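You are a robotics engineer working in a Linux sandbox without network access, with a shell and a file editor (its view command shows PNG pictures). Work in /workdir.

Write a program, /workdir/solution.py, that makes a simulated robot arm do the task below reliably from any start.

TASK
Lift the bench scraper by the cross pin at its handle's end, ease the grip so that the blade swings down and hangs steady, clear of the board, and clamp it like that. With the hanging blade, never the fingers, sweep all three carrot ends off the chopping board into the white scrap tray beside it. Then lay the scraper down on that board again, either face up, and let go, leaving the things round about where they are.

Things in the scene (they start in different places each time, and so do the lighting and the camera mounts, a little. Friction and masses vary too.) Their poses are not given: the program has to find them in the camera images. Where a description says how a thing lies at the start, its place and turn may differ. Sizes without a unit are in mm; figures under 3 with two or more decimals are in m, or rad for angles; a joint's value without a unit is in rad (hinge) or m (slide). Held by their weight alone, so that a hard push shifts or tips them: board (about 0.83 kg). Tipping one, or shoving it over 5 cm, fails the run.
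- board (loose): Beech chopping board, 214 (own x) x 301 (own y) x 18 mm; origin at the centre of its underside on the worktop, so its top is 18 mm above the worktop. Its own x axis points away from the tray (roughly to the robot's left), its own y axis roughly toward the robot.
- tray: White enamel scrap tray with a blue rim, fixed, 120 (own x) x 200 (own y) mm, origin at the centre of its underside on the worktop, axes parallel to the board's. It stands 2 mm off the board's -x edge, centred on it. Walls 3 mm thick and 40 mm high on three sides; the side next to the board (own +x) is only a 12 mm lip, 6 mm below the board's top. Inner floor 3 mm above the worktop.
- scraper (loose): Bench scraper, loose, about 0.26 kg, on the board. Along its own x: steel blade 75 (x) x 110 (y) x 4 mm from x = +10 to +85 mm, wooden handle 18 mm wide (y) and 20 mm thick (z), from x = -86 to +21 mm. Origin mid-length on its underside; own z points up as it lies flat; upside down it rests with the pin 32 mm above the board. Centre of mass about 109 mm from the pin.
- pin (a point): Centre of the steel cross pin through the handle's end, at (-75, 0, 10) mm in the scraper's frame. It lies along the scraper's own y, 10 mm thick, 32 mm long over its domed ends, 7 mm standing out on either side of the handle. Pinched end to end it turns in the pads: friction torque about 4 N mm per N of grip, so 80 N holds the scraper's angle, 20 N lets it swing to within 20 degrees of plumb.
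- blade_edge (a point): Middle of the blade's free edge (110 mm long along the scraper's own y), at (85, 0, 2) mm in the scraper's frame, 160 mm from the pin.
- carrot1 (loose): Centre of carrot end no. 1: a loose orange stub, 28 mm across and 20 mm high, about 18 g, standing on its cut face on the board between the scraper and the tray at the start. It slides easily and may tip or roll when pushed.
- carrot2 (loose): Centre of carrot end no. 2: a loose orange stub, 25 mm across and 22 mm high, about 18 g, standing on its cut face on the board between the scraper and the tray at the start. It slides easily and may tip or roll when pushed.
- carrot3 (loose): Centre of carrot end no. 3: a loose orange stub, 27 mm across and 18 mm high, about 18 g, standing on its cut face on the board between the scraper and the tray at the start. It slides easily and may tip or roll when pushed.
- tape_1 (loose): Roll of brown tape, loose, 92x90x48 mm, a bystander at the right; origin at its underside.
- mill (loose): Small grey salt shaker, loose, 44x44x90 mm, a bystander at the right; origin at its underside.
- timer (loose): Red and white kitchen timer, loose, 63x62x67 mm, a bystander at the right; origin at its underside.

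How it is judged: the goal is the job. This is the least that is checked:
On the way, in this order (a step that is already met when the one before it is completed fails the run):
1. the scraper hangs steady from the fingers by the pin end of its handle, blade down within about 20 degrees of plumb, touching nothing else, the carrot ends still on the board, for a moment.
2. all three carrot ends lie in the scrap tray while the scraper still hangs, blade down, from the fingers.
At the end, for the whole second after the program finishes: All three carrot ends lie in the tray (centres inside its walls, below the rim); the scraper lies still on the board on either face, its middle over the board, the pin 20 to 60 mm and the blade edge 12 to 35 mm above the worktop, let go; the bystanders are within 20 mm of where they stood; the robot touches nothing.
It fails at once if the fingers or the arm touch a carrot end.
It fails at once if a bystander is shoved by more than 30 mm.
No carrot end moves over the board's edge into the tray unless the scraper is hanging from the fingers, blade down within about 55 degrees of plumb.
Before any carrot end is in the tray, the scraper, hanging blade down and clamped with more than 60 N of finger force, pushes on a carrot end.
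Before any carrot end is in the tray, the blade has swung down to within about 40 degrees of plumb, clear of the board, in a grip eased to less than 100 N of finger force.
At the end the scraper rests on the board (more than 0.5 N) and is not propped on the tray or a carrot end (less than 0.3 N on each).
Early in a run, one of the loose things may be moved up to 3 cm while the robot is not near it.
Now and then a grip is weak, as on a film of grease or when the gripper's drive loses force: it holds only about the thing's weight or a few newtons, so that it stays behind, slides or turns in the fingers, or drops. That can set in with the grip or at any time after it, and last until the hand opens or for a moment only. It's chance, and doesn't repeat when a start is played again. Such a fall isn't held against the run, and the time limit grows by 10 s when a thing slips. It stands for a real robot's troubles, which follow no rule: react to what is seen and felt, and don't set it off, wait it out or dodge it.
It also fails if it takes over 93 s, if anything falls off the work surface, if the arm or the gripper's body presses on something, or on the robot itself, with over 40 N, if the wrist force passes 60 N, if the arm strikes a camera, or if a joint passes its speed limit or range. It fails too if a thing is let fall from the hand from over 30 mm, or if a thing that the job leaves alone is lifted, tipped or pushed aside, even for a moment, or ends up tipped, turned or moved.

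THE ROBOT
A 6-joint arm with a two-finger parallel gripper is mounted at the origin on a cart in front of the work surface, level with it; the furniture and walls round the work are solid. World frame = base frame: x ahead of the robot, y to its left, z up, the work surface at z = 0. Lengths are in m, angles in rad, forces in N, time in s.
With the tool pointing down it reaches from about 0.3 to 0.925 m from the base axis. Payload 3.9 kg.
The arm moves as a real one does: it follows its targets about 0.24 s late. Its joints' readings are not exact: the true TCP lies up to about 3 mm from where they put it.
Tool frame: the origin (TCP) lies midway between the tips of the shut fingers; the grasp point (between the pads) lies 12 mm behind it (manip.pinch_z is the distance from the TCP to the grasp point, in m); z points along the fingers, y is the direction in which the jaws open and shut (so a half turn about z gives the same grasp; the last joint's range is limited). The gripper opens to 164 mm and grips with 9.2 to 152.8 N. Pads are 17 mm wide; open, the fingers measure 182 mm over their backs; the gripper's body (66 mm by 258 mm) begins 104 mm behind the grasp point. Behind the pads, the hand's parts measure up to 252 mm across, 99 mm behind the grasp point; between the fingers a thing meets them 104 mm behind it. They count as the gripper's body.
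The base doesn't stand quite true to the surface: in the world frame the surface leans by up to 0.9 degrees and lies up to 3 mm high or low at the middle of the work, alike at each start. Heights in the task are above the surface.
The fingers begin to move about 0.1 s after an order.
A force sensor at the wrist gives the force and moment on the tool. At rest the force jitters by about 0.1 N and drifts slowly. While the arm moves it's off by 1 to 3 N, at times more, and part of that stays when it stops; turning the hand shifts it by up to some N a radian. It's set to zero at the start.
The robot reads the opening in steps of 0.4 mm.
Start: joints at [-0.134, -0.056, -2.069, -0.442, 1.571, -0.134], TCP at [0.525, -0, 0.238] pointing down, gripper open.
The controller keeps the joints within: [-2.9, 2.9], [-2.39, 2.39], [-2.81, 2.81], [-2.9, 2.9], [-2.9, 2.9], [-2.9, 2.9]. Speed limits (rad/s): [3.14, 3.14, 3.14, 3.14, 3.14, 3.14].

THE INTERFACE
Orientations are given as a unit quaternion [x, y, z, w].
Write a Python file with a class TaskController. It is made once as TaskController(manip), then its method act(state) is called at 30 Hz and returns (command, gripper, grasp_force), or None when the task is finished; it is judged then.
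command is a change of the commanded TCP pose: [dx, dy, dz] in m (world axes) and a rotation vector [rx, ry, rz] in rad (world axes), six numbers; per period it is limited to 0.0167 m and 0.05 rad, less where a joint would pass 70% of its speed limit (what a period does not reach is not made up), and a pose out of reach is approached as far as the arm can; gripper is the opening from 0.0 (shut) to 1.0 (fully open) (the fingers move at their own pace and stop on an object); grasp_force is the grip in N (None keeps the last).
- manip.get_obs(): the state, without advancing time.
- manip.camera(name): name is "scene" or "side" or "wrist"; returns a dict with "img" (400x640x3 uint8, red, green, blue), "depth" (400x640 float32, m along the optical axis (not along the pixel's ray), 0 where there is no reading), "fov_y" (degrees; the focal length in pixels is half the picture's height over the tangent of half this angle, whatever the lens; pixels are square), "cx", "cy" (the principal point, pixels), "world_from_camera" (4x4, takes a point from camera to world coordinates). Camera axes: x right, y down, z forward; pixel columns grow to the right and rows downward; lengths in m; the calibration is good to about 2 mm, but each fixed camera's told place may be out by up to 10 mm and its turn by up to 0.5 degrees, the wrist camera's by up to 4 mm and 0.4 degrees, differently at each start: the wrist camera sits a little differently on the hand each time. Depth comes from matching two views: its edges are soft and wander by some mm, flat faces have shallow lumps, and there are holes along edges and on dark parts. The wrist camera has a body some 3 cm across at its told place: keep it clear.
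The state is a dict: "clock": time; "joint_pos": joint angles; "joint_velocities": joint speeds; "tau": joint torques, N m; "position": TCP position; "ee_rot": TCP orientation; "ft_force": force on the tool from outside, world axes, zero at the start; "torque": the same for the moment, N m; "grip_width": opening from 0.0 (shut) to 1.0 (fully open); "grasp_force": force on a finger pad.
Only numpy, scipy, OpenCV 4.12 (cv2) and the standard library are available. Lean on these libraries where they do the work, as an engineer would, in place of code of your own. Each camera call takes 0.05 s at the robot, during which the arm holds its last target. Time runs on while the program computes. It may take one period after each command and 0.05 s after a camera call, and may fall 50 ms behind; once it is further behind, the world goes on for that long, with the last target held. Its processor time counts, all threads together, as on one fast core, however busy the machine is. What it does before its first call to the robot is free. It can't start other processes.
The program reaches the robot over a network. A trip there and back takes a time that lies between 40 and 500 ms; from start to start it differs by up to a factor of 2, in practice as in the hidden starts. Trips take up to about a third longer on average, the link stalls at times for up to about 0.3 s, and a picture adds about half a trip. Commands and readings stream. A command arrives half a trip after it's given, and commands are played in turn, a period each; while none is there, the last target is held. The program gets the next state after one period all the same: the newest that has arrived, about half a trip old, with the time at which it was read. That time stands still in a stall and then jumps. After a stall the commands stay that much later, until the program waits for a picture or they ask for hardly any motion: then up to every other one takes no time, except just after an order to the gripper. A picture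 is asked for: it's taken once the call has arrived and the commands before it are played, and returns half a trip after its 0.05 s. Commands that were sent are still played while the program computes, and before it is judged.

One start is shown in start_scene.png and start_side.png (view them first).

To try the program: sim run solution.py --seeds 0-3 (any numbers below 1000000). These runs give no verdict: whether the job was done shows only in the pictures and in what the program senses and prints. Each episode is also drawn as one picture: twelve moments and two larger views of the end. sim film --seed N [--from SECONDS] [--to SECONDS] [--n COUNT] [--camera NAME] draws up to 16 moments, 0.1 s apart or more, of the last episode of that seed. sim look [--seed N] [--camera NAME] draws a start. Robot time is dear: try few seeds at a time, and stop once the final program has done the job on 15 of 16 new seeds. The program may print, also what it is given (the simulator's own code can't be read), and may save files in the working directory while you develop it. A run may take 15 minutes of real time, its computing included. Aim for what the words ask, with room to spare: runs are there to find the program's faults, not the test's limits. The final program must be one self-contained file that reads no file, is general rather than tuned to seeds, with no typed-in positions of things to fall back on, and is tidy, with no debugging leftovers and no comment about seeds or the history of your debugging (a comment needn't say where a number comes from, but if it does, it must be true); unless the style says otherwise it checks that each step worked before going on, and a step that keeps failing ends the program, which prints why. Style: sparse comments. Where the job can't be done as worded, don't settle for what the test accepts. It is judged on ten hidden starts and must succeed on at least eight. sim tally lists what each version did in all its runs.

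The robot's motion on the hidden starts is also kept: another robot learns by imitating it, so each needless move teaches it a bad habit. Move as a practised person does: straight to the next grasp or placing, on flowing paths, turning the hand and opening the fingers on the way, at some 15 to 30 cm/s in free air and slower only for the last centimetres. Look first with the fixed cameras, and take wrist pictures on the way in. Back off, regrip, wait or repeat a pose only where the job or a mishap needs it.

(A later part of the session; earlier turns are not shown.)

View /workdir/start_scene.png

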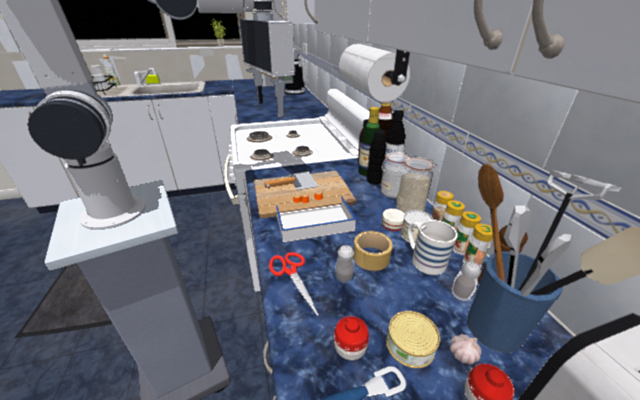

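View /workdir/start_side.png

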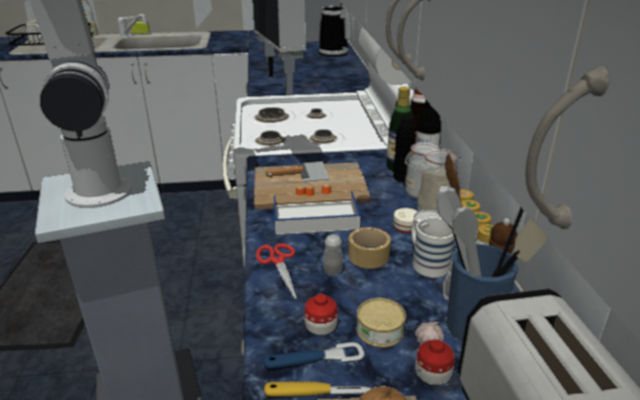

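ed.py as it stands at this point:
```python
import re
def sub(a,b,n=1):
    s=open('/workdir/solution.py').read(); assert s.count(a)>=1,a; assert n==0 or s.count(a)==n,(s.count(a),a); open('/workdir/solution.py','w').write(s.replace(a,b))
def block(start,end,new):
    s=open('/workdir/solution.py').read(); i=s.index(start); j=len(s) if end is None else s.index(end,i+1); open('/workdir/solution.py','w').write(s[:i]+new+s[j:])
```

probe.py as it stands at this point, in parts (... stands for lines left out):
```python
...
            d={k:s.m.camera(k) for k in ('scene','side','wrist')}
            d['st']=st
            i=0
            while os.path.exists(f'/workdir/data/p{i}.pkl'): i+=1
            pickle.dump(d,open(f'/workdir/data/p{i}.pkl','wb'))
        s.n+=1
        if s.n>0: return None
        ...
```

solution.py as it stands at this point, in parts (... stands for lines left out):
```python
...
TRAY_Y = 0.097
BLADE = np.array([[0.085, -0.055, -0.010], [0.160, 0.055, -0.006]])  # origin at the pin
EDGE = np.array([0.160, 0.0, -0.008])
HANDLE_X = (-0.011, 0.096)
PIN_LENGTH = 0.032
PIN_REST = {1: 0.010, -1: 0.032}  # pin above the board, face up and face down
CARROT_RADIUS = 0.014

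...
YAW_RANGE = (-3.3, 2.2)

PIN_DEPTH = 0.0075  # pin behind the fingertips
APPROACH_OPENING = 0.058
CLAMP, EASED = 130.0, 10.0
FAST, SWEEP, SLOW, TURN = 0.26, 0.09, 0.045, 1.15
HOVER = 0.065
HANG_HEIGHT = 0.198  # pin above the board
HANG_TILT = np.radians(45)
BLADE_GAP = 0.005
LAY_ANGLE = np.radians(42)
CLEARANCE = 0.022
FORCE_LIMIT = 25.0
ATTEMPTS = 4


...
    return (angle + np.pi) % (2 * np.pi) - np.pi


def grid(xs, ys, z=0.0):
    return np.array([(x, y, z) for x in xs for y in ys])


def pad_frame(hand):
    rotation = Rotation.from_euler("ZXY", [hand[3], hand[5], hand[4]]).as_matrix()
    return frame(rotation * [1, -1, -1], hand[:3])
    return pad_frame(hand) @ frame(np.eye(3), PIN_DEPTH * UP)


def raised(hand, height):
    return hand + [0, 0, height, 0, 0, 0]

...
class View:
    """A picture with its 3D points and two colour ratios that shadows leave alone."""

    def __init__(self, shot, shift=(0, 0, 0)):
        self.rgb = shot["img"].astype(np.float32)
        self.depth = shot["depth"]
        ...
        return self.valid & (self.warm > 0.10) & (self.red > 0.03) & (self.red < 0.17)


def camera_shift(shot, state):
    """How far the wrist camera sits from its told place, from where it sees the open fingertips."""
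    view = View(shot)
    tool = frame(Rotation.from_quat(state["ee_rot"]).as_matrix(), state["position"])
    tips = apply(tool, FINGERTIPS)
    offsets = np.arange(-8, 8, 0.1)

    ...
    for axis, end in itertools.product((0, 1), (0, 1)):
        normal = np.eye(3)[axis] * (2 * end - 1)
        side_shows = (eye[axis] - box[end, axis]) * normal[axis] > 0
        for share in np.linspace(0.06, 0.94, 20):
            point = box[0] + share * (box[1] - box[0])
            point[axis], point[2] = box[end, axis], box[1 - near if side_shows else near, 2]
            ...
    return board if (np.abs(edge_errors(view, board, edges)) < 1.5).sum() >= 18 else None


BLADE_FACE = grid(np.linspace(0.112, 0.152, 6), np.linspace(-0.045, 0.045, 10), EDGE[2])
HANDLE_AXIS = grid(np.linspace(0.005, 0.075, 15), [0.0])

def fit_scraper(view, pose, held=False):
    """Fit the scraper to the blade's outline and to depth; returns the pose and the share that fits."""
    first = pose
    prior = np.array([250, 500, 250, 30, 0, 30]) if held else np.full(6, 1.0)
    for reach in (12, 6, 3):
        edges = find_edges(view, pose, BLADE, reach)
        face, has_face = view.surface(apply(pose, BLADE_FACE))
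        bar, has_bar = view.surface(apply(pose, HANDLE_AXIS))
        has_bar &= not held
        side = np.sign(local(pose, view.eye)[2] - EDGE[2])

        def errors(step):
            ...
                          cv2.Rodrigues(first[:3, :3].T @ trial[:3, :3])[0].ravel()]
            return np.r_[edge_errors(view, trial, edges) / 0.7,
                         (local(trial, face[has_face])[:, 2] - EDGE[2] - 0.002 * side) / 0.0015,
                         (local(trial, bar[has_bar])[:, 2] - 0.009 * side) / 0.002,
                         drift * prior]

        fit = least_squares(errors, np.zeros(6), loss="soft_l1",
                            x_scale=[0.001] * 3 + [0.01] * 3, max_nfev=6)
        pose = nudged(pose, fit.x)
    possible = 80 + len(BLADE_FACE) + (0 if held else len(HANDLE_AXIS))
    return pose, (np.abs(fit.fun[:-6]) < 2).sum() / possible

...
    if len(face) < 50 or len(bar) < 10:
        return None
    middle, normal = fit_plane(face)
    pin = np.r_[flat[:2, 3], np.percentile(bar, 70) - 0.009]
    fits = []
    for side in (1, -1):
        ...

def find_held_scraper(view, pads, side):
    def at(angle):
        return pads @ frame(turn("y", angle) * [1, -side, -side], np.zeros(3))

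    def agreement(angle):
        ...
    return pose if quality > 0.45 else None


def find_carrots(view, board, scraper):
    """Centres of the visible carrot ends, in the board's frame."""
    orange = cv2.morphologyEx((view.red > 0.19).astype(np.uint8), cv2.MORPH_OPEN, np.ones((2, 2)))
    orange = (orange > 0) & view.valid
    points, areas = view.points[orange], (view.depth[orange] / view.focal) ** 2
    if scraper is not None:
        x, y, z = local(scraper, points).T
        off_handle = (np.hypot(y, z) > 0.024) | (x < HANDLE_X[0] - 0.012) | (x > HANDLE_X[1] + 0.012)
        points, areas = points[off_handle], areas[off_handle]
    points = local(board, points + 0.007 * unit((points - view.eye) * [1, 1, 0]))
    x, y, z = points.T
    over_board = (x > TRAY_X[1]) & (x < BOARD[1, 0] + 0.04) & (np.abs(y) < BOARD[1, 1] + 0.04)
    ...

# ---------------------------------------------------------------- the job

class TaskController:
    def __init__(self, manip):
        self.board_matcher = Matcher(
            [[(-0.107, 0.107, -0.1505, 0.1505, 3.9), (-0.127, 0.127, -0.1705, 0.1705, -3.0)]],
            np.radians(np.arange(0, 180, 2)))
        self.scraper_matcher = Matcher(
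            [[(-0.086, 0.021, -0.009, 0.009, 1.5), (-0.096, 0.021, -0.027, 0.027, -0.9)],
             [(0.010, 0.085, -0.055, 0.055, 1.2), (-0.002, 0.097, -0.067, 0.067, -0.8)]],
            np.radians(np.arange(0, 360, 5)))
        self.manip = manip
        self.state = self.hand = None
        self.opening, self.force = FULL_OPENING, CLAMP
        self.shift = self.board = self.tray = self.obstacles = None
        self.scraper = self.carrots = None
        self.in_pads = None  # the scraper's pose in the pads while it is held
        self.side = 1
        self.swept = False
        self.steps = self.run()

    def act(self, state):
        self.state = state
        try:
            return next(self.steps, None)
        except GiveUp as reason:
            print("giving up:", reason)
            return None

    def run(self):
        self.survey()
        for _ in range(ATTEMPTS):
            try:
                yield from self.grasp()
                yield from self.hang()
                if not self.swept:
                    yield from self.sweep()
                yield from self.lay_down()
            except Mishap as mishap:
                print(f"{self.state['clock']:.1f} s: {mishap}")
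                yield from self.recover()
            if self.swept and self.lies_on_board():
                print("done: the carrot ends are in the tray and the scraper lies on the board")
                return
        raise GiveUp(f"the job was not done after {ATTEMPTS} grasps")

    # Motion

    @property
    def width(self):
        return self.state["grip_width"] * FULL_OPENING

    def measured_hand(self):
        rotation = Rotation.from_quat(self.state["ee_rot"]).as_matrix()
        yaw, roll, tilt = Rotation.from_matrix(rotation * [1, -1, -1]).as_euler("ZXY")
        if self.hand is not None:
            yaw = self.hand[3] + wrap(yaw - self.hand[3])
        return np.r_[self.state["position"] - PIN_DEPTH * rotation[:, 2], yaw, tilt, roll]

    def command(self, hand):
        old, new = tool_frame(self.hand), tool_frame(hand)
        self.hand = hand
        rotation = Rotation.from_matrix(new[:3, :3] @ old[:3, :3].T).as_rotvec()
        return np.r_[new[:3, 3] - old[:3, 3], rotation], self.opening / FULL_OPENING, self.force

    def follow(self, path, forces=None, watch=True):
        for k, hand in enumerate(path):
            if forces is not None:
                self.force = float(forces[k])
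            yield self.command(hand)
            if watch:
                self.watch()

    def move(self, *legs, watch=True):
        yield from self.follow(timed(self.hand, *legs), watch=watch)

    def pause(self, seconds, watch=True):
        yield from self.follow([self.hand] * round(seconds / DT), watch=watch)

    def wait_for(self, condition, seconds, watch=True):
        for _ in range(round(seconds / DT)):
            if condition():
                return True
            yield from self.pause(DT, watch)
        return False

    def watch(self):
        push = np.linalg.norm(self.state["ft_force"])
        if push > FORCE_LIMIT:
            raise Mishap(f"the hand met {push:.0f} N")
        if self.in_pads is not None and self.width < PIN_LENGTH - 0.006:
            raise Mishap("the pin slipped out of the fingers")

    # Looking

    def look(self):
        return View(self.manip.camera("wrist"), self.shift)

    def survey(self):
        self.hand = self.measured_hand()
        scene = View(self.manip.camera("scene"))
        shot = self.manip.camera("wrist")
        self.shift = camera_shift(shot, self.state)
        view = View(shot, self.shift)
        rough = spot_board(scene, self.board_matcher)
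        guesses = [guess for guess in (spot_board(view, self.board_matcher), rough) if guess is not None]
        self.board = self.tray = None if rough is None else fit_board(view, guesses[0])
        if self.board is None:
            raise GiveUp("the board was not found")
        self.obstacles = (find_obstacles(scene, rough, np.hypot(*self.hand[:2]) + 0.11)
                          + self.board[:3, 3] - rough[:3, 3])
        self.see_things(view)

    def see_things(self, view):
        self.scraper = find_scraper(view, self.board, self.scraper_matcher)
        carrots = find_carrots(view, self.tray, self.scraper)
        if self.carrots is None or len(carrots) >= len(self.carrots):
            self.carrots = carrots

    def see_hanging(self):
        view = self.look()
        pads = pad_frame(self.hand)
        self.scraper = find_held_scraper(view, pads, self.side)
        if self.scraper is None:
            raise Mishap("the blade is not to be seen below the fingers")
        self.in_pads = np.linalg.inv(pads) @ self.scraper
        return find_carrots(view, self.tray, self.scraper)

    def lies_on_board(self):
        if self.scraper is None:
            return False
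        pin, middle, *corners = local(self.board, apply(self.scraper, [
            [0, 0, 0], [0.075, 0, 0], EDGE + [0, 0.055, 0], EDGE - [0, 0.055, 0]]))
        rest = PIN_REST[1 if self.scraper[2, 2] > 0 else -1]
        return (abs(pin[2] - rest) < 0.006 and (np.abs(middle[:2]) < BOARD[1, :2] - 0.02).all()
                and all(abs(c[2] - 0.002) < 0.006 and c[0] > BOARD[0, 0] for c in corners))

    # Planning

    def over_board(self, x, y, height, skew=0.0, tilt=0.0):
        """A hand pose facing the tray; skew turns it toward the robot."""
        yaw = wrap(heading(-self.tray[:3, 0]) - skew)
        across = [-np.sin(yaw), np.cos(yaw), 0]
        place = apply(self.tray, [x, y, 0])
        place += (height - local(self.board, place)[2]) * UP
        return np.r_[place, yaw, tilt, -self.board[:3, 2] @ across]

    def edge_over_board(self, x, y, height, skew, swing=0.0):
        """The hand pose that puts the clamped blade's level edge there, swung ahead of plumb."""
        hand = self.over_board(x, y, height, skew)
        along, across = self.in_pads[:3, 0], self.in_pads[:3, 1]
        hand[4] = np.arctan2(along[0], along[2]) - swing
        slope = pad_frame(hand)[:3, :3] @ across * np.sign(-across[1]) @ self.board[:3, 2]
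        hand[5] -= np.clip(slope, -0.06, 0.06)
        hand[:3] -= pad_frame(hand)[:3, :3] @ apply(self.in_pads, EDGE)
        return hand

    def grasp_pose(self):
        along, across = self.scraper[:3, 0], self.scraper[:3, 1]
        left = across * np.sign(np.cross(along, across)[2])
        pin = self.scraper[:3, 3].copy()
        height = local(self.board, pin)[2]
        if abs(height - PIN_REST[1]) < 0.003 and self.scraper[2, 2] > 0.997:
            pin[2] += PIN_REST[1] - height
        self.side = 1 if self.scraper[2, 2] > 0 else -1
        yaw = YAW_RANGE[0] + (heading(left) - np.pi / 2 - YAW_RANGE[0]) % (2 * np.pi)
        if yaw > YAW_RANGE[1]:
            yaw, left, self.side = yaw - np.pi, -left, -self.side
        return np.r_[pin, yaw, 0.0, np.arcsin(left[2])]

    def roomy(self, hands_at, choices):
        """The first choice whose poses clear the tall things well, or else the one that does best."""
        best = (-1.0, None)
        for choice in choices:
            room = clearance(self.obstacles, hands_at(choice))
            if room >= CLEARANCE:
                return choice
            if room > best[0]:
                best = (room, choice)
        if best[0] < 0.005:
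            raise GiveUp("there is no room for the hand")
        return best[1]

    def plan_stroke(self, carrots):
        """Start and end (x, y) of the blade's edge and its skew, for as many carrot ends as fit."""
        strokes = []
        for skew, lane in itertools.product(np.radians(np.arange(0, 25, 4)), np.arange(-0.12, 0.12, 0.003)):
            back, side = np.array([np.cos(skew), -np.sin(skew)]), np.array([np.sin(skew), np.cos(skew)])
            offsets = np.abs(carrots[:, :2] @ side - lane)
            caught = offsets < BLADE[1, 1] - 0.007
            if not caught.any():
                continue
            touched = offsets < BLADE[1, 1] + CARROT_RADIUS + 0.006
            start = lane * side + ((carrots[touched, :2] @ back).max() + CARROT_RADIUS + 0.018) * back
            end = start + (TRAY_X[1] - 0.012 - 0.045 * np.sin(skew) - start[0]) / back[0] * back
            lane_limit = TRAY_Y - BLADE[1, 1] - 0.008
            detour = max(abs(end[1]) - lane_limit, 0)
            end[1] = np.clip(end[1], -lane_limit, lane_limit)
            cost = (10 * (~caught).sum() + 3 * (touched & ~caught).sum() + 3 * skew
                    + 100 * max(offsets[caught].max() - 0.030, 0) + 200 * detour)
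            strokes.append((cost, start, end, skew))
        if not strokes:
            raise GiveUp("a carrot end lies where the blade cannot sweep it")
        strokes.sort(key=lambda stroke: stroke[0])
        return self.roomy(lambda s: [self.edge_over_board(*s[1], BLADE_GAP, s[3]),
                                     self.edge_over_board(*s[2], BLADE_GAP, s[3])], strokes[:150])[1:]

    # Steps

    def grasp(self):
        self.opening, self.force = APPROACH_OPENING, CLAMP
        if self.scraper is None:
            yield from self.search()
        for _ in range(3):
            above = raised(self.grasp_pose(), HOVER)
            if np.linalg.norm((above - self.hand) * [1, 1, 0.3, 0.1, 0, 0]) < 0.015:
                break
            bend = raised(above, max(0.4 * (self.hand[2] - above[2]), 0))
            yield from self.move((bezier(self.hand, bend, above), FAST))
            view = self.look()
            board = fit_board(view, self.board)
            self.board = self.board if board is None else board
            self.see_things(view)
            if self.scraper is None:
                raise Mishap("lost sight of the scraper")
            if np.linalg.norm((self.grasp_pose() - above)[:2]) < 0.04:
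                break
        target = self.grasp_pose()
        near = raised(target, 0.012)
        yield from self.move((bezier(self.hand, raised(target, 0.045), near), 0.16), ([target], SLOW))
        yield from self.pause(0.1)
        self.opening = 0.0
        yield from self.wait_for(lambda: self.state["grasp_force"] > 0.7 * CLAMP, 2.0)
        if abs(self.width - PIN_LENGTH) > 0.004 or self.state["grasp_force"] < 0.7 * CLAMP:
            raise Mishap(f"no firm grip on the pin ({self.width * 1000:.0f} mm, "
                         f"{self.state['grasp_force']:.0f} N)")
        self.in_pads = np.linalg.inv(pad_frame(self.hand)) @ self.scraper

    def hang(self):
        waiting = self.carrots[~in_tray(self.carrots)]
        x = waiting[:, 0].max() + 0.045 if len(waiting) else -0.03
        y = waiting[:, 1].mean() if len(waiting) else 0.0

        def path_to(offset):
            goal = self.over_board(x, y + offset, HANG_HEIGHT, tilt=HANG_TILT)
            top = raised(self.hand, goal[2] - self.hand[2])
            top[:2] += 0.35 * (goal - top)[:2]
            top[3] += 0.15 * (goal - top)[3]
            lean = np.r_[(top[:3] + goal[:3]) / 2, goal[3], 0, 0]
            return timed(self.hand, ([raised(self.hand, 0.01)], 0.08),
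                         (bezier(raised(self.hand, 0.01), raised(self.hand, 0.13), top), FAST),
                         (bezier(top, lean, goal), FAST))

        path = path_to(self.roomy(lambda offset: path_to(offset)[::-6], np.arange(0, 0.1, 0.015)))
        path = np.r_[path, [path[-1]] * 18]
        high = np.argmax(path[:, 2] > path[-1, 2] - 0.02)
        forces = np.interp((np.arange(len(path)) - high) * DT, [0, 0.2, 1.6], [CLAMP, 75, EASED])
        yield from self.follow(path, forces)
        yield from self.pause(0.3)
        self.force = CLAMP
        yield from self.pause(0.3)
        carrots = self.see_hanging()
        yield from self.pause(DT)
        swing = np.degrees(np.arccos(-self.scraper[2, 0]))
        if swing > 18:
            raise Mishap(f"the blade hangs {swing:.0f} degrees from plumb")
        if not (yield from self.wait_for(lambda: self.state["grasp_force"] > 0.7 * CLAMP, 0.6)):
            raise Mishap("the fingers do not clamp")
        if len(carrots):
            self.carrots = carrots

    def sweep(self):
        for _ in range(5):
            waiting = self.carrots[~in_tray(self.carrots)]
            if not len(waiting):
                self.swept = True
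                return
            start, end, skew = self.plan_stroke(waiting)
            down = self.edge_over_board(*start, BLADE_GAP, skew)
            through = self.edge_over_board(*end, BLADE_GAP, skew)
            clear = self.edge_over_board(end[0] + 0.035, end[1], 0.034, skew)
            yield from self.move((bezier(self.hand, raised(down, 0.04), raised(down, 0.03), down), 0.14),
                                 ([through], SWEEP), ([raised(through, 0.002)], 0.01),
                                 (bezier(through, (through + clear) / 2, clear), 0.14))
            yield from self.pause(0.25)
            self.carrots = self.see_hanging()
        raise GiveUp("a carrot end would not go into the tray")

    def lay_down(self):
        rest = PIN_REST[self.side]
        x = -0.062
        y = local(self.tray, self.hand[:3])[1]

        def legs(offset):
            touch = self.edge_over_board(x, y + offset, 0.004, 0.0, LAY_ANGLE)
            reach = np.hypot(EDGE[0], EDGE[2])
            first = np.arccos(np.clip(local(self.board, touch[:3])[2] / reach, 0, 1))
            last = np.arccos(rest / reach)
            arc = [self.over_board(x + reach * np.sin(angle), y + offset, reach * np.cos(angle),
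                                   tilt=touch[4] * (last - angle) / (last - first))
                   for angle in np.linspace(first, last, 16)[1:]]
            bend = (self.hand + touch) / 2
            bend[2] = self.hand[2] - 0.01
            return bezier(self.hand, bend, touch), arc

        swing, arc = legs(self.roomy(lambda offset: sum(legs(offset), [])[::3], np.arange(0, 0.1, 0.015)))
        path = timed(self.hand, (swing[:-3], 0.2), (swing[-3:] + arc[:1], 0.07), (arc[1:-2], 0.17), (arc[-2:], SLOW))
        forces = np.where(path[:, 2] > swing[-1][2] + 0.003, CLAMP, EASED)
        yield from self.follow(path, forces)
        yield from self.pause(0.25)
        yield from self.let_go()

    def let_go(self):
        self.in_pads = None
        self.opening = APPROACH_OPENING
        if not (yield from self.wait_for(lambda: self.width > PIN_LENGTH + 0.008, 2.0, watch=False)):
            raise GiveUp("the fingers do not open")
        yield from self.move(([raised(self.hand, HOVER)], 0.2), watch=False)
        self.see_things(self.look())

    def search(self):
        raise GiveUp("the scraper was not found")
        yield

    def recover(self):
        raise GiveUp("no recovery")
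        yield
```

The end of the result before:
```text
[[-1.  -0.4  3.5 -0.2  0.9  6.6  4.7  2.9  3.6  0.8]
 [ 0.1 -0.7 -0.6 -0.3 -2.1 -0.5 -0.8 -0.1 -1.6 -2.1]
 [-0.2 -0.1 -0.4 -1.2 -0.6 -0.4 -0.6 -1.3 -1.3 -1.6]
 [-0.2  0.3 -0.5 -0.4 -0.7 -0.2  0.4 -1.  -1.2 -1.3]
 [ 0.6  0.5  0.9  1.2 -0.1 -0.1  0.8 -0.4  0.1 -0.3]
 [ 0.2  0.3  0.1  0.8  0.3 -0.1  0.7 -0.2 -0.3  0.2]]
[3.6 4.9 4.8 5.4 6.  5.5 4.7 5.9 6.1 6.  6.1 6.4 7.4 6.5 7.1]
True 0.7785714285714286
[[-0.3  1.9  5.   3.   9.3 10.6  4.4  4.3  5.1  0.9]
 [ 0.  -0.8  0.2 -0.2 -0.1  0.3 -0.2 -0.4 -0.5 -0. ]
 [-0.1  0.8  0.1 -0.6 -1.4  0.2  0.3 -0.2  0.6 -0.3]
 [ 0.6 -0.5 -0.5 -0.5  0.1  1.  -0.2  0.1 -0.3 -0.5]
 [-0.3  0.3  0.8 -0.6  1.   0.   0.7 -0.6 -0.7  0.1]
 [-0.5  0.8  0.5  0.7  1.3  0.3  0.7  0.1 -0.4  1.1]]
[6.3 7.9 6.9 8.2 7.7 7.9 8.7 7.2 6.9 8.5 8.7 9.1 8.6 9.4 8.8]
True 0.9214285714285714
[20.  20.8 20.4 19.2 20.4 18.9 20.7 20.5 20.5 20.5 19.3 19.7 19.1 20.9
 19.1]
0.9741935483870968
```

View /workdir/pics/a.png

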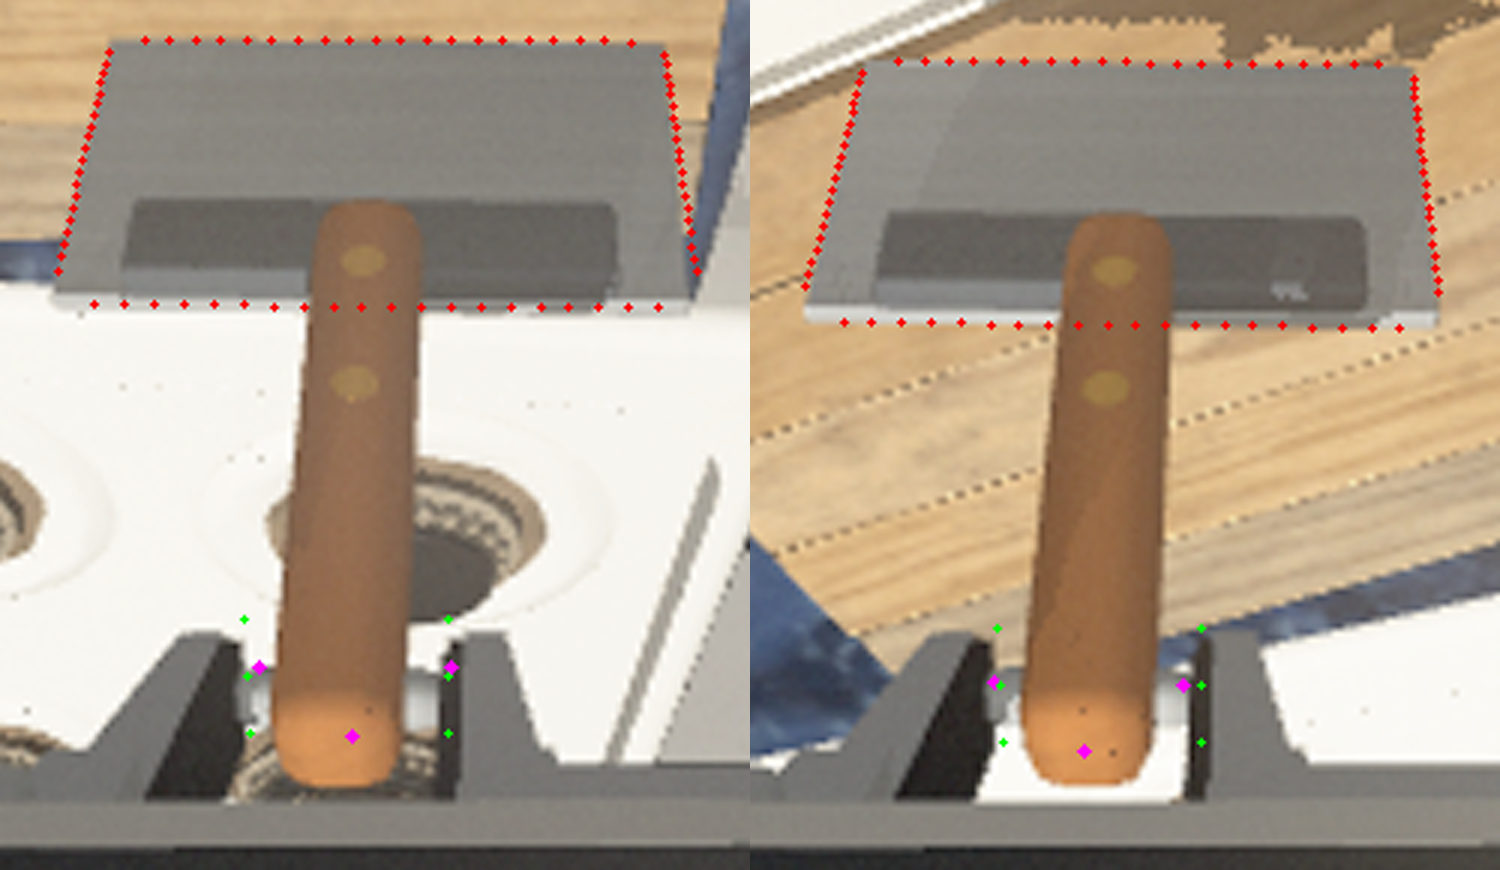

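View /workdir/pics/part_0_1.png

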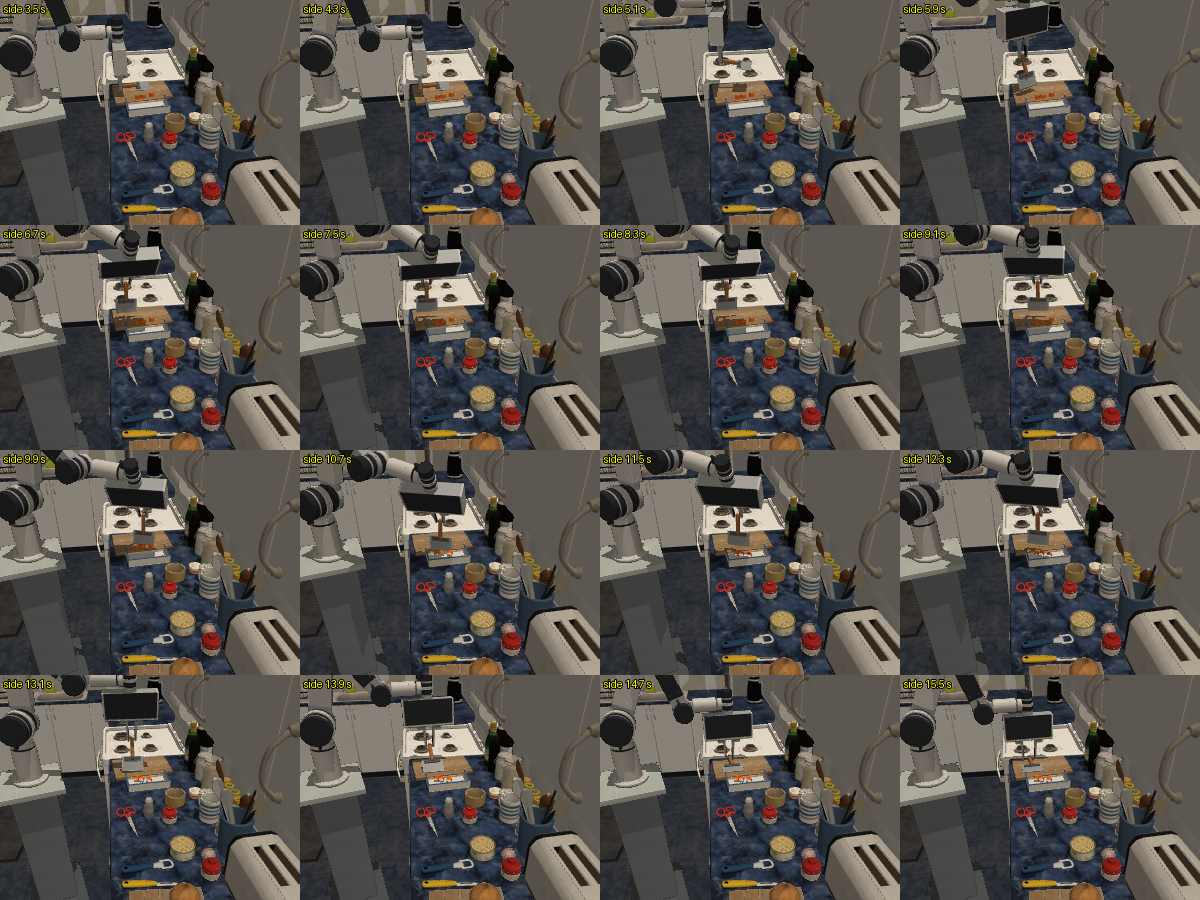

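```bash
cd /workdir; cat > e2.py <<'E'
from ed import *
sub("np.linspace(0.112, 0.152, 6)","np.linspace(0.122, 0.154, 6)")
sub("        has_bar &= not held\n","")
sub("- 0.009 * side) / 0.002","- 0.010 * side) / 0.002")
sub("possible = 80 + len(BLADE_FACE) + (0 if held else len(HANDLE_AXIS))","possible = 4 * OUTLINE_SAMPLES + len(BLADE_FACE) + len(HANDLE_AXIS)")
sub("np.linspace(0.06, 0.94, 20)","np.linspace(0.06, 0.94, OUTLINE_SAMPLES)")
sub("""BLADE_FACE = grid(np.linspace(0.122, 0.154, 6), np.linspace(-0.045, 0.045, 10), EDGE[2])
HANDLE_AXIS = grid(np.linspace(0.005, 0.075, 15), [0.0])


""","")
sub("""def grid(xs, ys, z=0.0):
    return np.array([(x, y, z) for x in xs for y in ys])


""","")
sub("HANDLE_X = (-0.011, 0.096)\n","""BLADE_FACE = np.array([(x, y, EDGE[2]) for x in np.linspace(0.122, 0.154, 6)
                       for y in np.linspace(-0.045, 0.045, 10)])
HANDLE = np.array([[-0.011, 0.0, 0.0], [0.096, 0.0, 0.0]])
HANDLE_AXIS = np.outer(np.linspace(0.005, 0.075, 15), [1, 0, 0])
OUTLINE_SAMPLES = 20
""")
sub("[250, 500, 250, 30, 0, 30]","[400, 700, 400, 30, 0, 30]")
sub("np.percentile(bar, 70) - 0.009]","np.percentile(bar, 70) - 0.010]")
sub("PIN_LENGTH = 0.032\n","")
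sub("APPROACH_OPENING = 0.058\nCLAMP, EASED = 130.0, 10.0\n","""APPROACH_OPENINGS = (0.058, 0.048, 0.041)
ON_PIN = (0.024, 0.035)  # opening with the pin between the pads, which yield a little
EMPTY = 0.009
CLAMP, FIRM, EASED = 130.0, 85.0, 10.0
""")
sub("HANG_HEIGHT = 0.198","HANG_HEIGHT = 0.2")
sub("np.radians(45)\nBLADE_GAP = 0.005\nLAY_ANGLE = np.radians(42)\n","np.radians(50)\nBLADE_GAP, CARRY_GAP = 0.005, 0.034\nLAY_ANGLES = np.radians([10, 40])  # clamped through these, eased beyond\n")
sub("CLEARANCE = 0.022\n","CLEARANCE = 0.022\nDETOURS = np.arange(0, 0.13, 0.015)  # toward the robot, away from the wall\n")
sub("ATTEMPTS = 4","ATTEMPTS = 5")
sub("""def __init__(self, shot, shift=(0, 0, 0)):""","""def __init__(self, shot, shift=np.zeros(3)):""")
block("def find_carrots(","    points = local(board, points + 0.007",'''def find_carrots(view, board, scraper):
    """Centres of the visible carrot ends, in the board's frame."""
    orange = cv2.morphologyEx((view.red > 0.19).astype(np.uint8), cv2.MORPH_OPEN, np.ones((2, 2)))
    if scraper is not None:
        for point in apply(scraper, np.linspace(*HANDLE, 15)):
            radius = 0.015 * view.focal / local(view.pose, point)[2] + 2
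            cv2.circle(orange, np.rint(view.project(point)).astype(int).tolist(), int(abs(radius)), 0, -1)
    orange = (orange > 0) & view.valid
    points, areas = view.points[orange], (view.depth[orange] / view.focal) ** 2
''')
block("class TaskController:",None,'''class TaskController:
    def __init__(self, manip):
        self.board_matcher = Matcher(
            [[(-0.107, 0.107, -0.1505, 0.1505, 3.9), (-0.127, 0.127, -0.1705, 0.1705, -3.0)]],
            np.radians(np.arange(0, 180, 2)))
        self.scraper_matcher = Matcher(
            [[(-0.086, 0.021, -0.009, 0.009, 1.5), (-0.096, 0.021, -0.027, 0.027, -0.9)],
             [(0.010, 0.085, -0.055, 0.055, 1.2), (-0.002, 0.097, -0.067, 0.067, -0.8)]],
            np.radians(np.arange(0, 360, 5)))
        self.manip = manip
        self.state = self.hand = None
        self.opening, self.force = FULL_OPENING, CLAMP
        self.shift = self.scene_shift = self.pads_from_camera = None
        self.board = self.tray = None  # the tray's frame is the board's as first seen
        self.obstacles = self.scraper = None
        self.carrots = np.empty((0, 3))
        self.in_pads = None  # the scraper's pose in the pads while it is held
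        self.side = 1  # which face of the hanging blade is toward the wrist camera
        self.swept = False
        self.steps = self.run()

    def act(self, state):
        self.state = state
        try:
            return next(self.steps, None)
        except (GiveUp, Mishap) as reason:
            print("giving up:", reason)
            return None

    def run(self):
        self.survey()
        for _ in range(ATTEMPTS):
            try:
                yield from self.grasp()
                yield from self.hang()
                if not self.swept:
                    yield from self.sweep()
                yield from self.lay_down()
            except Mishap as mishap:
                print(f"{self.state['clock']:.1f} s: {mishap}")
                yield from self.recover()
            yield from self.let_go()
            if self.swept and self.lies_on_board():
                print(f"finished: {in_tray(self.carrots).sum()} carrot ends seen in the tray, "
                      "the scraper lies on the board")
                return
        raise GiveUp(f"the job was not done after {ATTEMPTS} grasps")

    # Motion

    @property
    def width(self):
        return self.state["grip_width"] * FULL_OPENING

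    def clamped(self):
        return self.state["grasp_force"] > FIRM

    def measured_hand(self):
        rotation = Rotation.from_quat(self.state["ee_rot"]).as_matrix()
        yaw, roll, tilt = Rotation.from_matrix(rotation * [1, -1, -1]).as_euler("ZXY")
        if self.hand is not None:
            yaw = self.hand[3] + wrap(yaw - self.hand[3])
        return np.r_[self.state["position"] - PIN_DEPTH * rotation[:, 2], yaw, tilt, roll]

    def command(self, hand):
        old, new = tool_frame(self.hand), tool_frame(hand)
        self.hand = hand
        rotation = Rotation.from_matrix(new[:3, :3] @ old[:3, :3].T).as_rotvec()
        return np.r_[new[:3, 3] - old[:3, 3], rotation], self.opening / FULL_OPENING, self.force

    def follow(self, path, forces=None, watch=True):
        for k, hand in enumerate(path):
            if forces is not None:
                self.force = float(forces[k])
            yield self.command(hand)
            if watch:
                self.watch()

    def move(self, *legs, watch=True):
        yield from self.follow(timed(self.hand, *legs), watch=watch)

    def pause(self, seconds, watch=True):
        yield from self.follow([self.hand] * round(seconds / DT), watch=watch)

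    def wait_for(self, condition, seconds, watch=True):
        for _ in range(round(seconds / DT)):
            if condition():
                return True
            yield from self.pause(DT, watch)
        return False

    def pressing(self):
        return np.linalg.norm(self.state["ft_force"]) > FORCE_LIMIT

    def watch(self):
        if self.pressing():
            raise Mishap("the hand is pressing on something")
        if self.in_pads is not None and self.width < EMPTY:
            raise Mishap("the scraper slipped out of the fingers")

    # Looking

    def look(self):
        return View(self.manip.camera("wrist"), self.shift)

    def survey(self):
        self.hand = self.measured_hand()
        scene = View(self.manip.camera("scene"))
        shot = self.manip.camera("wrist")
        self.shift = camera_shift(shot, tool_frame(self.hand))
        view = View(shot, self.shift)
        self.pads_from_camera = np.linalg.inv(view.pose) @ pad_frame(self.hand)
        rough, closer = spot_board(scene, self.board_matcher), spot_board(view, self.board_matcher)
        if rough is not None:
            self.board = self.tray = fit_board(view, rough if closer is None else closer)
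        if self.board is None:
            raise GiveUp("the board was not found")
        error = self.board[:3, 3] - rough[:3, 3]
        self.scene_shift = error @ scene.pose[:3, :3]
        self.obstacles = find_obstacles(scene, rough, np.hypot(*self.hand[:2]) + 0.11) + error
        self.see_lying(view)

    def see_lying(self, view):
        self.scraper = find_scraper(view, self.board, self.scraper_matcher)
        if self.scraper is not None:
            carrots = find_carrots(view, self.tray, self.scraper)
            if len(carrots) >= len(self.carrots):
                self.carrots = carrots

    def see_hanging(self):
        view = self.look()
        pads = view.pose @ self.pads_from_camera
        self.scraper = find_held_scraper(view, pads, self.side)
        if self.scraper is None:
            raise Mishap("the blade is not to be seen below the fingers")
        self.in_pads = np.linalg.inv(pads) @ self.scraper
        carrots = find_carrots(view, self.tray, self.scraper)
        if len(carrots) < 3:
            scene = View(self.manip.camera("scene"), self.scene_shift)
            more = [c for c in find_carrots(scene, self.tray, self.scraper)
                    if (np.linalg.norm((carrots - c)[:, :2], axis=1) > 0.02).all()]
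            carrots = np.vstack([carrots, *more])[:3]
        if not len(carrots):
            raise Mishap("no carrot end is to be seen")
        self.carrots = carrots

    def waiting(self):
        return self.carrots[~in_tray(self.carrots)]

    def lies_on_board(self):
        if self.scraper is None:
            return False
        pin, middle, *corners = local(self.board, apply(self.scraper, [
            [0, 0, 0], [0.075, 0, 0], EDGE + [0, 0.055, 0], EDGE - [0, 0.055, 0]]))
        rest = PIN_REST[1 if self.scraper[2, 2] > 0 else -1]
        return (abs(pin[2] - rest) < 0.006 and (np.abs(middle[:2]) < BOARD[1, :2] - 0.02).all()
                and pin[0] > BOARD[0, 0] + 0.015
                and all(abs(c[2] - 0.002) < 0.006 and c[0] > BOARD[0, 0] for c in corners))

    # Planning

    def over_board(self, x, y, height, skew=0.0, tilt=0.0):
        """A hand pose facing the tray; skew turns it toward the robot."""
        yaw = wrap(heading(-self.tray[:3, 0])) - skew
        across = [-np.sin(yaw), np.cos(yaw), 0]
        place = apply(self.tray, [x, y, 0])
        place += (height - local(self.board, place)[2]) * UP
        return np.r_[place, yaw, tilt, -self.board[:3, 2] @ across]

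    def edge_over_board(self, x, y, height, skew, swing=0.0):
        """The hand pose that puts the clamped blade's edge there, level and swung ahead of plumb."""
        hand = self.over_board(x, y, height, skew)
        along, across = self.in_pads[:3, 0], self.in_pads[:3, 1]
        hand[4] = np.arctan2(along[0], along[2]) - swing
        slope = pad_frame(hand)[:3, :3] @ across * np.sign(-across[1]) @ self.board[:3, 2]
        hand[5] -= np.clip(slope, -0.06, 0.06)
        hand[:3] -= pad_frame(hand)[:3, :3] @ apply(self.in_pads, EDGE)
        return hand

    def nearer(self, hand, distance):
        return hand + np.r_[distance * self.tray[:3, 1], 0, 0, 0]

    def roomy(self, hands_at, choices=DETOURS):
        """The first choice whose poses clear the tall things well, or else the one that does best."""
        best = (-1.0, None)
        for choice in choices:
            room = clearance(self.obstacles, hands_at(choice))
            if room >= CLEARANCE:
                return choice
            if room > best[0]:
                best = (room, choice)
        if best[0] < 0.003:
            raise GiveUp("there is no room for the hand")
        return best[1]

    def way_to(self, goal):
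        bend = raised(goal, max(0.4 * (self.hand[2] - goal[2]), 0))

        def way(detour):
            return bezier(self.hand, self.nearer(bend, 2 * detour), goal)

        return way(self.roomy(lambda detour: way(detour)[4:-2:3])), FAST

    def grasp_pose(self):
        along, across = self.scraper[:3, 0], self.scraper[:3, 1]
        left = across * np.sign(np.cross(along, across)[2])
        pin = self.scraper[:3, 3].copy()
        height = local(self.board, pin)[2]
        if abs(height - PIN_REST[1]) < 0.003 and self.scraper[2, 2] > 0.999:
            pin[2] += PIN_REST[1] - height
        self.side = 1 if self.scraper[2, 2] > 0 else -1
        yaw = YAW_RANGE[0] + (heading(left) - np.pi / 2 - YAW_RANGE[0]) % (2 * np.pi)
        if yaw > YAW_RANGE[1]:
            yaw, left, self.side = yaw - np.pi, -left, -self.side
        return np.r_[pin, yaw, 0.0, np.arcsin(left[2])]

    def approach_opening(self):
        """The widest opening at which the fingers keep off the carrot ends."""
        x, y, z = local(pad_frame(self.grasp_pose()), apply(self.tray, self.carrots)).T
        for opening in APPROACH_OPENINGS:
            gap = np.hypot(np.maximum(np.abs(x) - 0.009, 0), np.maximum(np.abs(y) - opening / 2 - 0.01, 0))
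            if ((gap > CARROT_RADIUS + 0.004) | (z > PIN_DEPTH + CARROT_RADIUS + 0.004)).all():
                return opening
        raise GiveUp("a carrot end lies too close to the pin")

    def plan_stroke(self, carrots):
        """Start and end (x, y) of the blade's edge and its skew, for as many carrot ends as fit."""
        strokes = []
        lane_limit = TRAY_Y - BLADE[1, 1] - 0.008
        for skew, lane in itertools.product(np.radians(np.arange(0, 29, 4)), np.arange(-0.15, 0.12, 0.004)):
            back, side = np.array([np.cos(skew), -np.sin(skew)]), np.array([np.sin(skew), np.cos(skew)])
            offsets = np.abs(carrots[:, :2] @ side - lane)
            caught = offsets < BLADE[1, 1] - 0.007
            if not caught.any():
                continue
            touched = offsets < BLADE[1, 1] + CARROT_RADIUS + 0.006
            start = lane * side + ((carrots[touched, :2] @ back).max() + CARROT_RADIUS + 0.018) * back
            end = start + (TRAY_X[1] - 0.015 - 0.045 * np.sin(skew) - start[0]) / back[0] * back
            detour = max(abs(end[1]) - lane_limit, 0)
            end[1] = np.clip(end[1], -lane_limit, lane_limit)
            cost = (10 * (~caught).sum() + 3 * (touched & ~caught).sum() + 3 * skew
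                    + 100 * max(offsets[caught].max() - 0.030, 0) + 100 * detour)
            strokes.append((cost, start, end, skew))
        if not strokes:
            raise GiveUp("a carrot end lies where the blade cannot sweep it")
        strokes.sort(key=lambda stroke: stroke[0])
        return self.roomy(lambda s: [self.edge_over_board(*s[1], BLADE_GAP, s[3])], strokes[:150])[1:]

    # Steps

    def grasp(self):
        self.opening, self.force = APPROACH_OPENINGS[0], CLAMP
        for _ in range(3):
            if self.scraper is None:
                yield from self.search()
            above = raised(self.grasp_pose(), HOVER)
            if np.linalg.norm((above - self.hand) * [1, 1, 0.3, 0.1, 0.1, 0]) < 0.02:
                break
            yield from self.move(self.way_to(above))
            view = self.look()
            board = fit_board(view, self.board)
            self.board = self.board if board is None else board
            self.see_lying(view)
            if self.scraper is not None and np.linalg.norm((self.grasp_pose() - above)[:2]) < 0.04:
                break
        else:
            raise GiveUp("the scraper cannot be made out from close by")
        target = self.grasp_pose()
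        self.opening = self.approach_opening()
        yield from self.move((bezier(self.hand, raised(target, 0.05), raised(target, 0.04),
                                     raised(target, 0.012)), 0.16), ([target], SLOW))
        yield from self.pause(0.13)
        self.opening = 0.0
        yield from self.wait_for(self.clamped, 1.7)
        if not (self.clamped() and ON_PIN[0] < self.width < ON_PIN[1]):
            raise Mishap(f"no firm grip on the pin ({self.width * 1000:.0f} mm, "
                         f"{self.state['grasp_force']:.0f} N)")
        self.in_pads = np.linalg.inv(pad_frame(self.hand)) @ self.scraper

    def hang(self):
        """Lift the scraper level, ease the grip while turning to the tray, and clamp it hanging.

        The hand leans about the pin so that its long body passes under the wall fittings.
        """
        self.in_pads = held_at(-np.pi / 2 + HANG_TILT - TRAIL, self.side)
        (x, y), _, skew = self.plan_stroke(self.waiting()) if len(self.waiting()) else ((-0.05, 0), None, 0)
        lifted = raised(self.hand, 0.01)

        def path(detour):
            goal = self.over_board(x - 0.01, y + 0.01, HANG_HEIGHT, skew, HANG_TILT)
            goal = self.nearer(goal, 0.6 * detour)
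            top = raised(lifted, goal[2] - lifted[2]) + (goal - lifted) * [0.3, 0.3, 0, 0.15, 0, 0]
            lean = self.nearer(np.r_[(top[:3] + goal[:3]) / 2, goal[3], 0, 0], 0.4 * detour)
            return timed(self.hand, ([lifted], 0.08), (bezier(lifted, raised(lifted, 0.12), top), FAST),
                         (bezier(top, lean, goal), FAST))

        poses = path(self.roomy(lambda detour: path(detour)[:20:-5]))
        poses = np.r_[poses, [poses[-1]] * 18]
        high = np.argmax(poses[:, 2] > poses[-1, 2] - 0.01)
        forces = np.interp((np.arange(len(poses)) - high) * DT, [0, 0.2, 1.6], [CLAMP, 75, EASED])
        yield from self.follow(poses, forces)
        yield from self.pause(0.3)
        self.force = CLAMP
        yield from self.pause(0.3)
        self.see_hanging()
        if not (yield from self.wait_for(self.clamped, 0.8)):
            raise Mishap("the fingers do not clamp")
        if self.width < ON_PIN[0]:
            raise Mishap("the fingers have slid off the pin onto the handle")
        swing = np.degrees(np.arccos(-self.scraper[2, 0]))
        if swing > 19 and not self.swept:
            raise Mishap(f"the blade hangs {swing:.0f} degrees from plumb")

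    def sweep(self):
        for _ in range(5):
            if not len(self.waiting()):
                self.swept = True
                return
            start, end, skew = self.plan_stroke(self.waiting())
            down = self.edge_over_board(*start, BLADE_GAP, skew)
            through = self.edge_over_board(*end, BLADE_GAP, skew)
            clear = self.edge_over_board(end[0] + 0.035, end[1], CARRY_GAP, skew)
            poses = timed(self.hand, (bezier(self.hand, raised(down, 0.04), raised(down, 0.03), down), 0.15),
                          ([through], SWEEP), ([raised(through, 0.002)], 0.01), ([clear], 0.15))
            contact = np.linalg.norm(poses - (0.65 * down + 0.35 * through), axis=1).argmin()
            for pose in poses[:contact]:
                yield from self.follow([pose])
                if not self.clamped():
                    raise Mishap("the clamp has gone slack")
            yield from self.follow(poses[contact:])
            yield from self.pause(0.1)
            self.see_hanging()
        raise GiveUp("a carrot end would not go into the tray")

    def lay_down(self):
        """Lean the blade over, set its edge on the board and lower the eased pin in an arc."""
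        x = max([-0.07, *(self.waiting()[:, 0] + CARROT_RADIUS + 0.022)])
        y = np.clip(local(self.tray, self.hand[:3])[1], -0.03, 0.03)
        reach = np.hypot(EDGE[0], EDGE[2])

        def legs(detour):
            lean = [self.edge_over_board(x, y + detour, 0.003, 0.0, angle)
                    for angle in np.linspace(*LAY_ANGLES, 7)]
            first = np.arccos(min(local(self.board, lean[-1][:3])[2] / reach, 1))
            last = np.arccos(PIN_REST[self.side] / reach)
            arc = [self.over_board(x + reach * np.sin(angle), y + detour, reach * np.cos(angle),
                                   tilt=lean[-1][4] * (last - angle) / (last - first))
                   for angle in np.linspace(first, last, 16)[1:]]
            bend = np.r_[lean[0][:2], max(self.hand[2] - 0.008, lean[0][2]), lean[0][3:]]
            bend[:2] += 0.25 * (self.hand - bend)[:2]
            return bezier(self.hand, bend, lean[0], count=8) + lean[1:], arc

        lean, arc = legs(self.roomy(lambda detour: sum(legs(detour), [])[4:20:2], DETOURS[:5]))
        poses = timed(self.hand, (lean, 0.18), (arc[:-2], 0.17), (arc[-2:], SLOW))
        landing = np.argmax(poses[:, 2] < lean[-1][2]) + 3
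        yield from self.follow(poses, np.where(np.arange(len(poses)) < landing, CLAMP, EASED))
        yield from self.pause(0.2)

    def let_go(self):
        self.in_pads = None
        self.opening = APPROACH_OPENINGS[0] if self.swept else APPROACH_OPENINGS[1]
        if not (yield from self.wait_for(lambda: self.width > ON_PIN[1] + 0.003, 2.0, watch=False)):
            raise GiveUp("the fingers do not open")
        height = local(self.board, self.hand[:3])[2]
        if height < 0.11:
            yield from self.move(([raised(self.hand, min(HOVER, 0.12 - height))], 0.2), watch=False)
        self.see_lying(self.look())

    def search(self):
        for x in (0.0, -0.12, 0.12):
            yield from self.move(self.way_to(self.over_board(x, 0.11, 0.19, -np.pi / 2)))
            self.see_lying(self.look())
            if self.scraper is not None:
                return
        raise GiveUp("the scraper was not found")

    def recover(self):
        """Get to where the fingers can open: off what they press on, and with nothing aloft."""
        for _ in range(3):
            if self.pressing():
                yield from self.move(([raised(self.measured_hand(), 0.008)], FAST), watch=False)
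            yield from self.pause(0.5, watch=False)
            height = local(self.board, self.hand[:3])[2]
            if self.in_pads is None or self.width < EMPTY or height < PIN_REST[self.side] + 0.015:
                return
            try:
                self.force = CLAMP
                if height < HANG_HEIGHT - 0.01:
                    yield from self.move(self.way_to(raised(self.hand, HANG_HEIGHT - 0.005 - height)))
                self.see_hanging()
                yield from self.lay_down()
                return
            except Mishap as mishap:
                print(f"{self.state['clock']:.1f} s: {mishap}")
        if self.width > EMPTY:
            raise GiveUp("the scraper cannot be set down")
''')
sub('''def camera_shift(shot, state):''','''def camera_shift(shot, tool):''')
sub('''    tool = frame(Rotation.from_quat(state["ee_rot"]).as_matrix(), state["position"])\n''','')
sub('''        return pads @ frame(turn("y", angle) * [1, -side, -side], np.zeros(3))''','''        return pads @ held_at(angle, side)''')
sub('''def raised(''','''def held_at(angle, side):
    """The scraper's pose in the pads; at angle 0 it points along the tool's x axis."""
    return frame(turn("y", angle) * [1, -side, -side], np.zeros(3))


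def raised(''')
sub("BLADE_GAP, CARRY_GAP","TRAIL = np.radians(8)  # how far friction drags the eased blade behind plumb as the hand leans\nBLADE_GAP, CARRY_GAP")
E
python3 e2.py
cat > off2.py <<'E'
import pickle,time,numpy as np,solution as S
np.set_printoptions(suppress=True,linewidth=200)
class Stop(Exception): pass
for i in range(12):
    D=pickle.load(open(f'data/p{i}.pkl','rb'))
    class M:
        def camera(s,n): return D[n]
    c=S.TaskController(M()); c.state=dict(D['st']); c.survey()
    c.state['grasp_force']=130; c.state['grip_width']=0.028/0.164
    def see():
        c.in_pads=S.held_at(-np.pi/2+S.HANG_TILT-S.TRAIL,1); c.scraper=S.pad_frame(c.hand)@c.in_pads
        if ph=='sweep': c.carrots=c.carrots*[0,1,1]-[.15,0,0]
    c.see_hanging=see; c.hand=c.grasp_pose(); out=f'{i:2d}'
    for ph in('hang','sweep','lay_down'):
        H=[]; t=time.process_time(); t1=None; mx=np.zeros(2)
        for cmd in getattr(c,ph)():
            t1=t1 or time.process_time()-t; H.append(c.hand); mx=np.maximum(mx,[np.linalg.norm(cmd[0][:3]),np.linalg.norm(cmd[0][3:])])
        cl=[S.clearance(c.obstacles,[h]) for h in H]
        out+=f' | {ph} {len(H)/30:.1f}s cpu{t1:.2f} clr{min(cl)*1e3:.0f} v{mx[0]*30:.2f} w{mx[1]*30:.1f} end {(S.local(c.tray,H[-1][:3])[:2]*1e3).round()} sk{np.degrees(S.heading(-c.tray[:3,0])-H[-1][3]):.0f}'
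    print(out)
E
python3 off2.py
```

```text
 0 | hang 4.1s cpu0.11 clr30 v0.26 w1.1 end [-38.  38.] sk0 | sweep 2.5s cpu0.06 clr40 v0.15 w0.5 end [-100.    2.] sk0 | lay_down 2.5s cpu0.03 clr23 v0.18 w1.1 end [90. 17.] sk0
 1 | hang 4.0s cpu0.09 clr27 v0.26 w1.1 end [-32.  46.] sk16 | sweep 2.8s cpu0.04 clr21 v0.15 w0.4 end [-112.   27.] sk16 | lay_down 2.6s cpu0.02 clr34 v0.18 w1.1 end [90. 42.] sk0
 2 | hang 4.2s cpu0.14 clr26 v0.26 w1.2 end [-39.  32.] sk20 | sweep 2.8s cpu0.04 clr20 v0.15 w0.4 end [-115.   23.] sk20 | lay_down 2.6s cpu0.03 clr31 v0.18 w1.1 end [90. 38.] sk0
 3 | hang 3.8s cpu0.11 clr28 v0.26 w1.1 end [-36.  46.] sk0 | sweep 2.6s cpu0.05 clr36 v0.14 w0.4 end [-101.    2.] sk0 | lay_down 2.5s cpu0.04 clr28 v0.18 w1.1 end [90. 32.] sk0
 4 | hang 3.8s cpu0.09 clr23 v0.26 w1.1 end [-35.  47.] sk0 | sweep 2.6s cpu0.06 clr26 v0.15 w0.4 end [-101.    2.] sk0 | lay_down 2.5s cpu0.04 clr28 v0.18 w1.1 end [90. 32.] sk0
 5 | hang 3.8s cpu0.12 clr30 v0.26 w1.1 end [-54.  50.] sk0 | sweep 2.4s cpu0.05 clr41 v0.14 w0.4 end [-101.    6.] sk0 | lay_down 2.5s cpu0.03 clr23 v0.18 w1.1 end [90. 21.] sk0
 6 | hang 4.0s cpu0.15 clr22 v0.26 w1.1 end [-39.  63.] sk4 | sweep 2.7s cpu0.04 clr15 v0.15 w0.3 end [-103.    7.] sk4 | lay_down 2.5s cpu0.03 clr27 v0.18 w1.1 end [90. 37.] sk0
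 7 | hang 4.4s cpu0.21 clr19 v0.26 w1.2 end [-29.  65.] sk24 | sweep 3.1s cpu0.10 clr15 v0.15 w0.3 end [-118.   37.] sk24 | lay_down 2.7s cpu0.05 clr31 v0.18 w1.1 end [90. 75.] sk0
 8 | hang 4.1s cpu0.11 clr22 v0.26 w1.1 end [-33.  53.] sk12 | sweep 2.8s cpu0.03 clr25 v0.15 w0.3 end [-109.   16.] sk12 | lay_down 2.5s cpu0.02 clr25 v0.18 w1.1 end [90. 31.] sk0
 9 | hang 4.2s cpu0.16 clr22 v0.26 w1.2 end [-54.  41.] sk20 | sweep 2.6s cpu0.08 clr27 v0.15 w0.4 end [-116.   27.] sk20 | lay_down 2.6s cpu0.03 clr31 v0.18 w1.1 end [90. 42.] sk0
10 | hang 3.9s cpu0.10 clr27 v0.26 w1.1 end [-36.  36.] sk0 | sweep 2.5s cpu0.03 clr26 v0.14 w0.5 end [-101.    2.] sk0 | lay_down 2.5s cpu0.02 clr23 v0.18 w1.1 end [90. 16.] sk0
11 | hang 3.8s cpu0.11 clr30 v0.26 w1.1 end [-37.  46.] sk0 | sweep 2.6s cpu0.05 clr23 v0.15 w0.4 end [-102.    2.] sk0 | lay_down 2.5s cpu0.04 clr22 v0.18 w1.1 end [90. 32.] sk0
```

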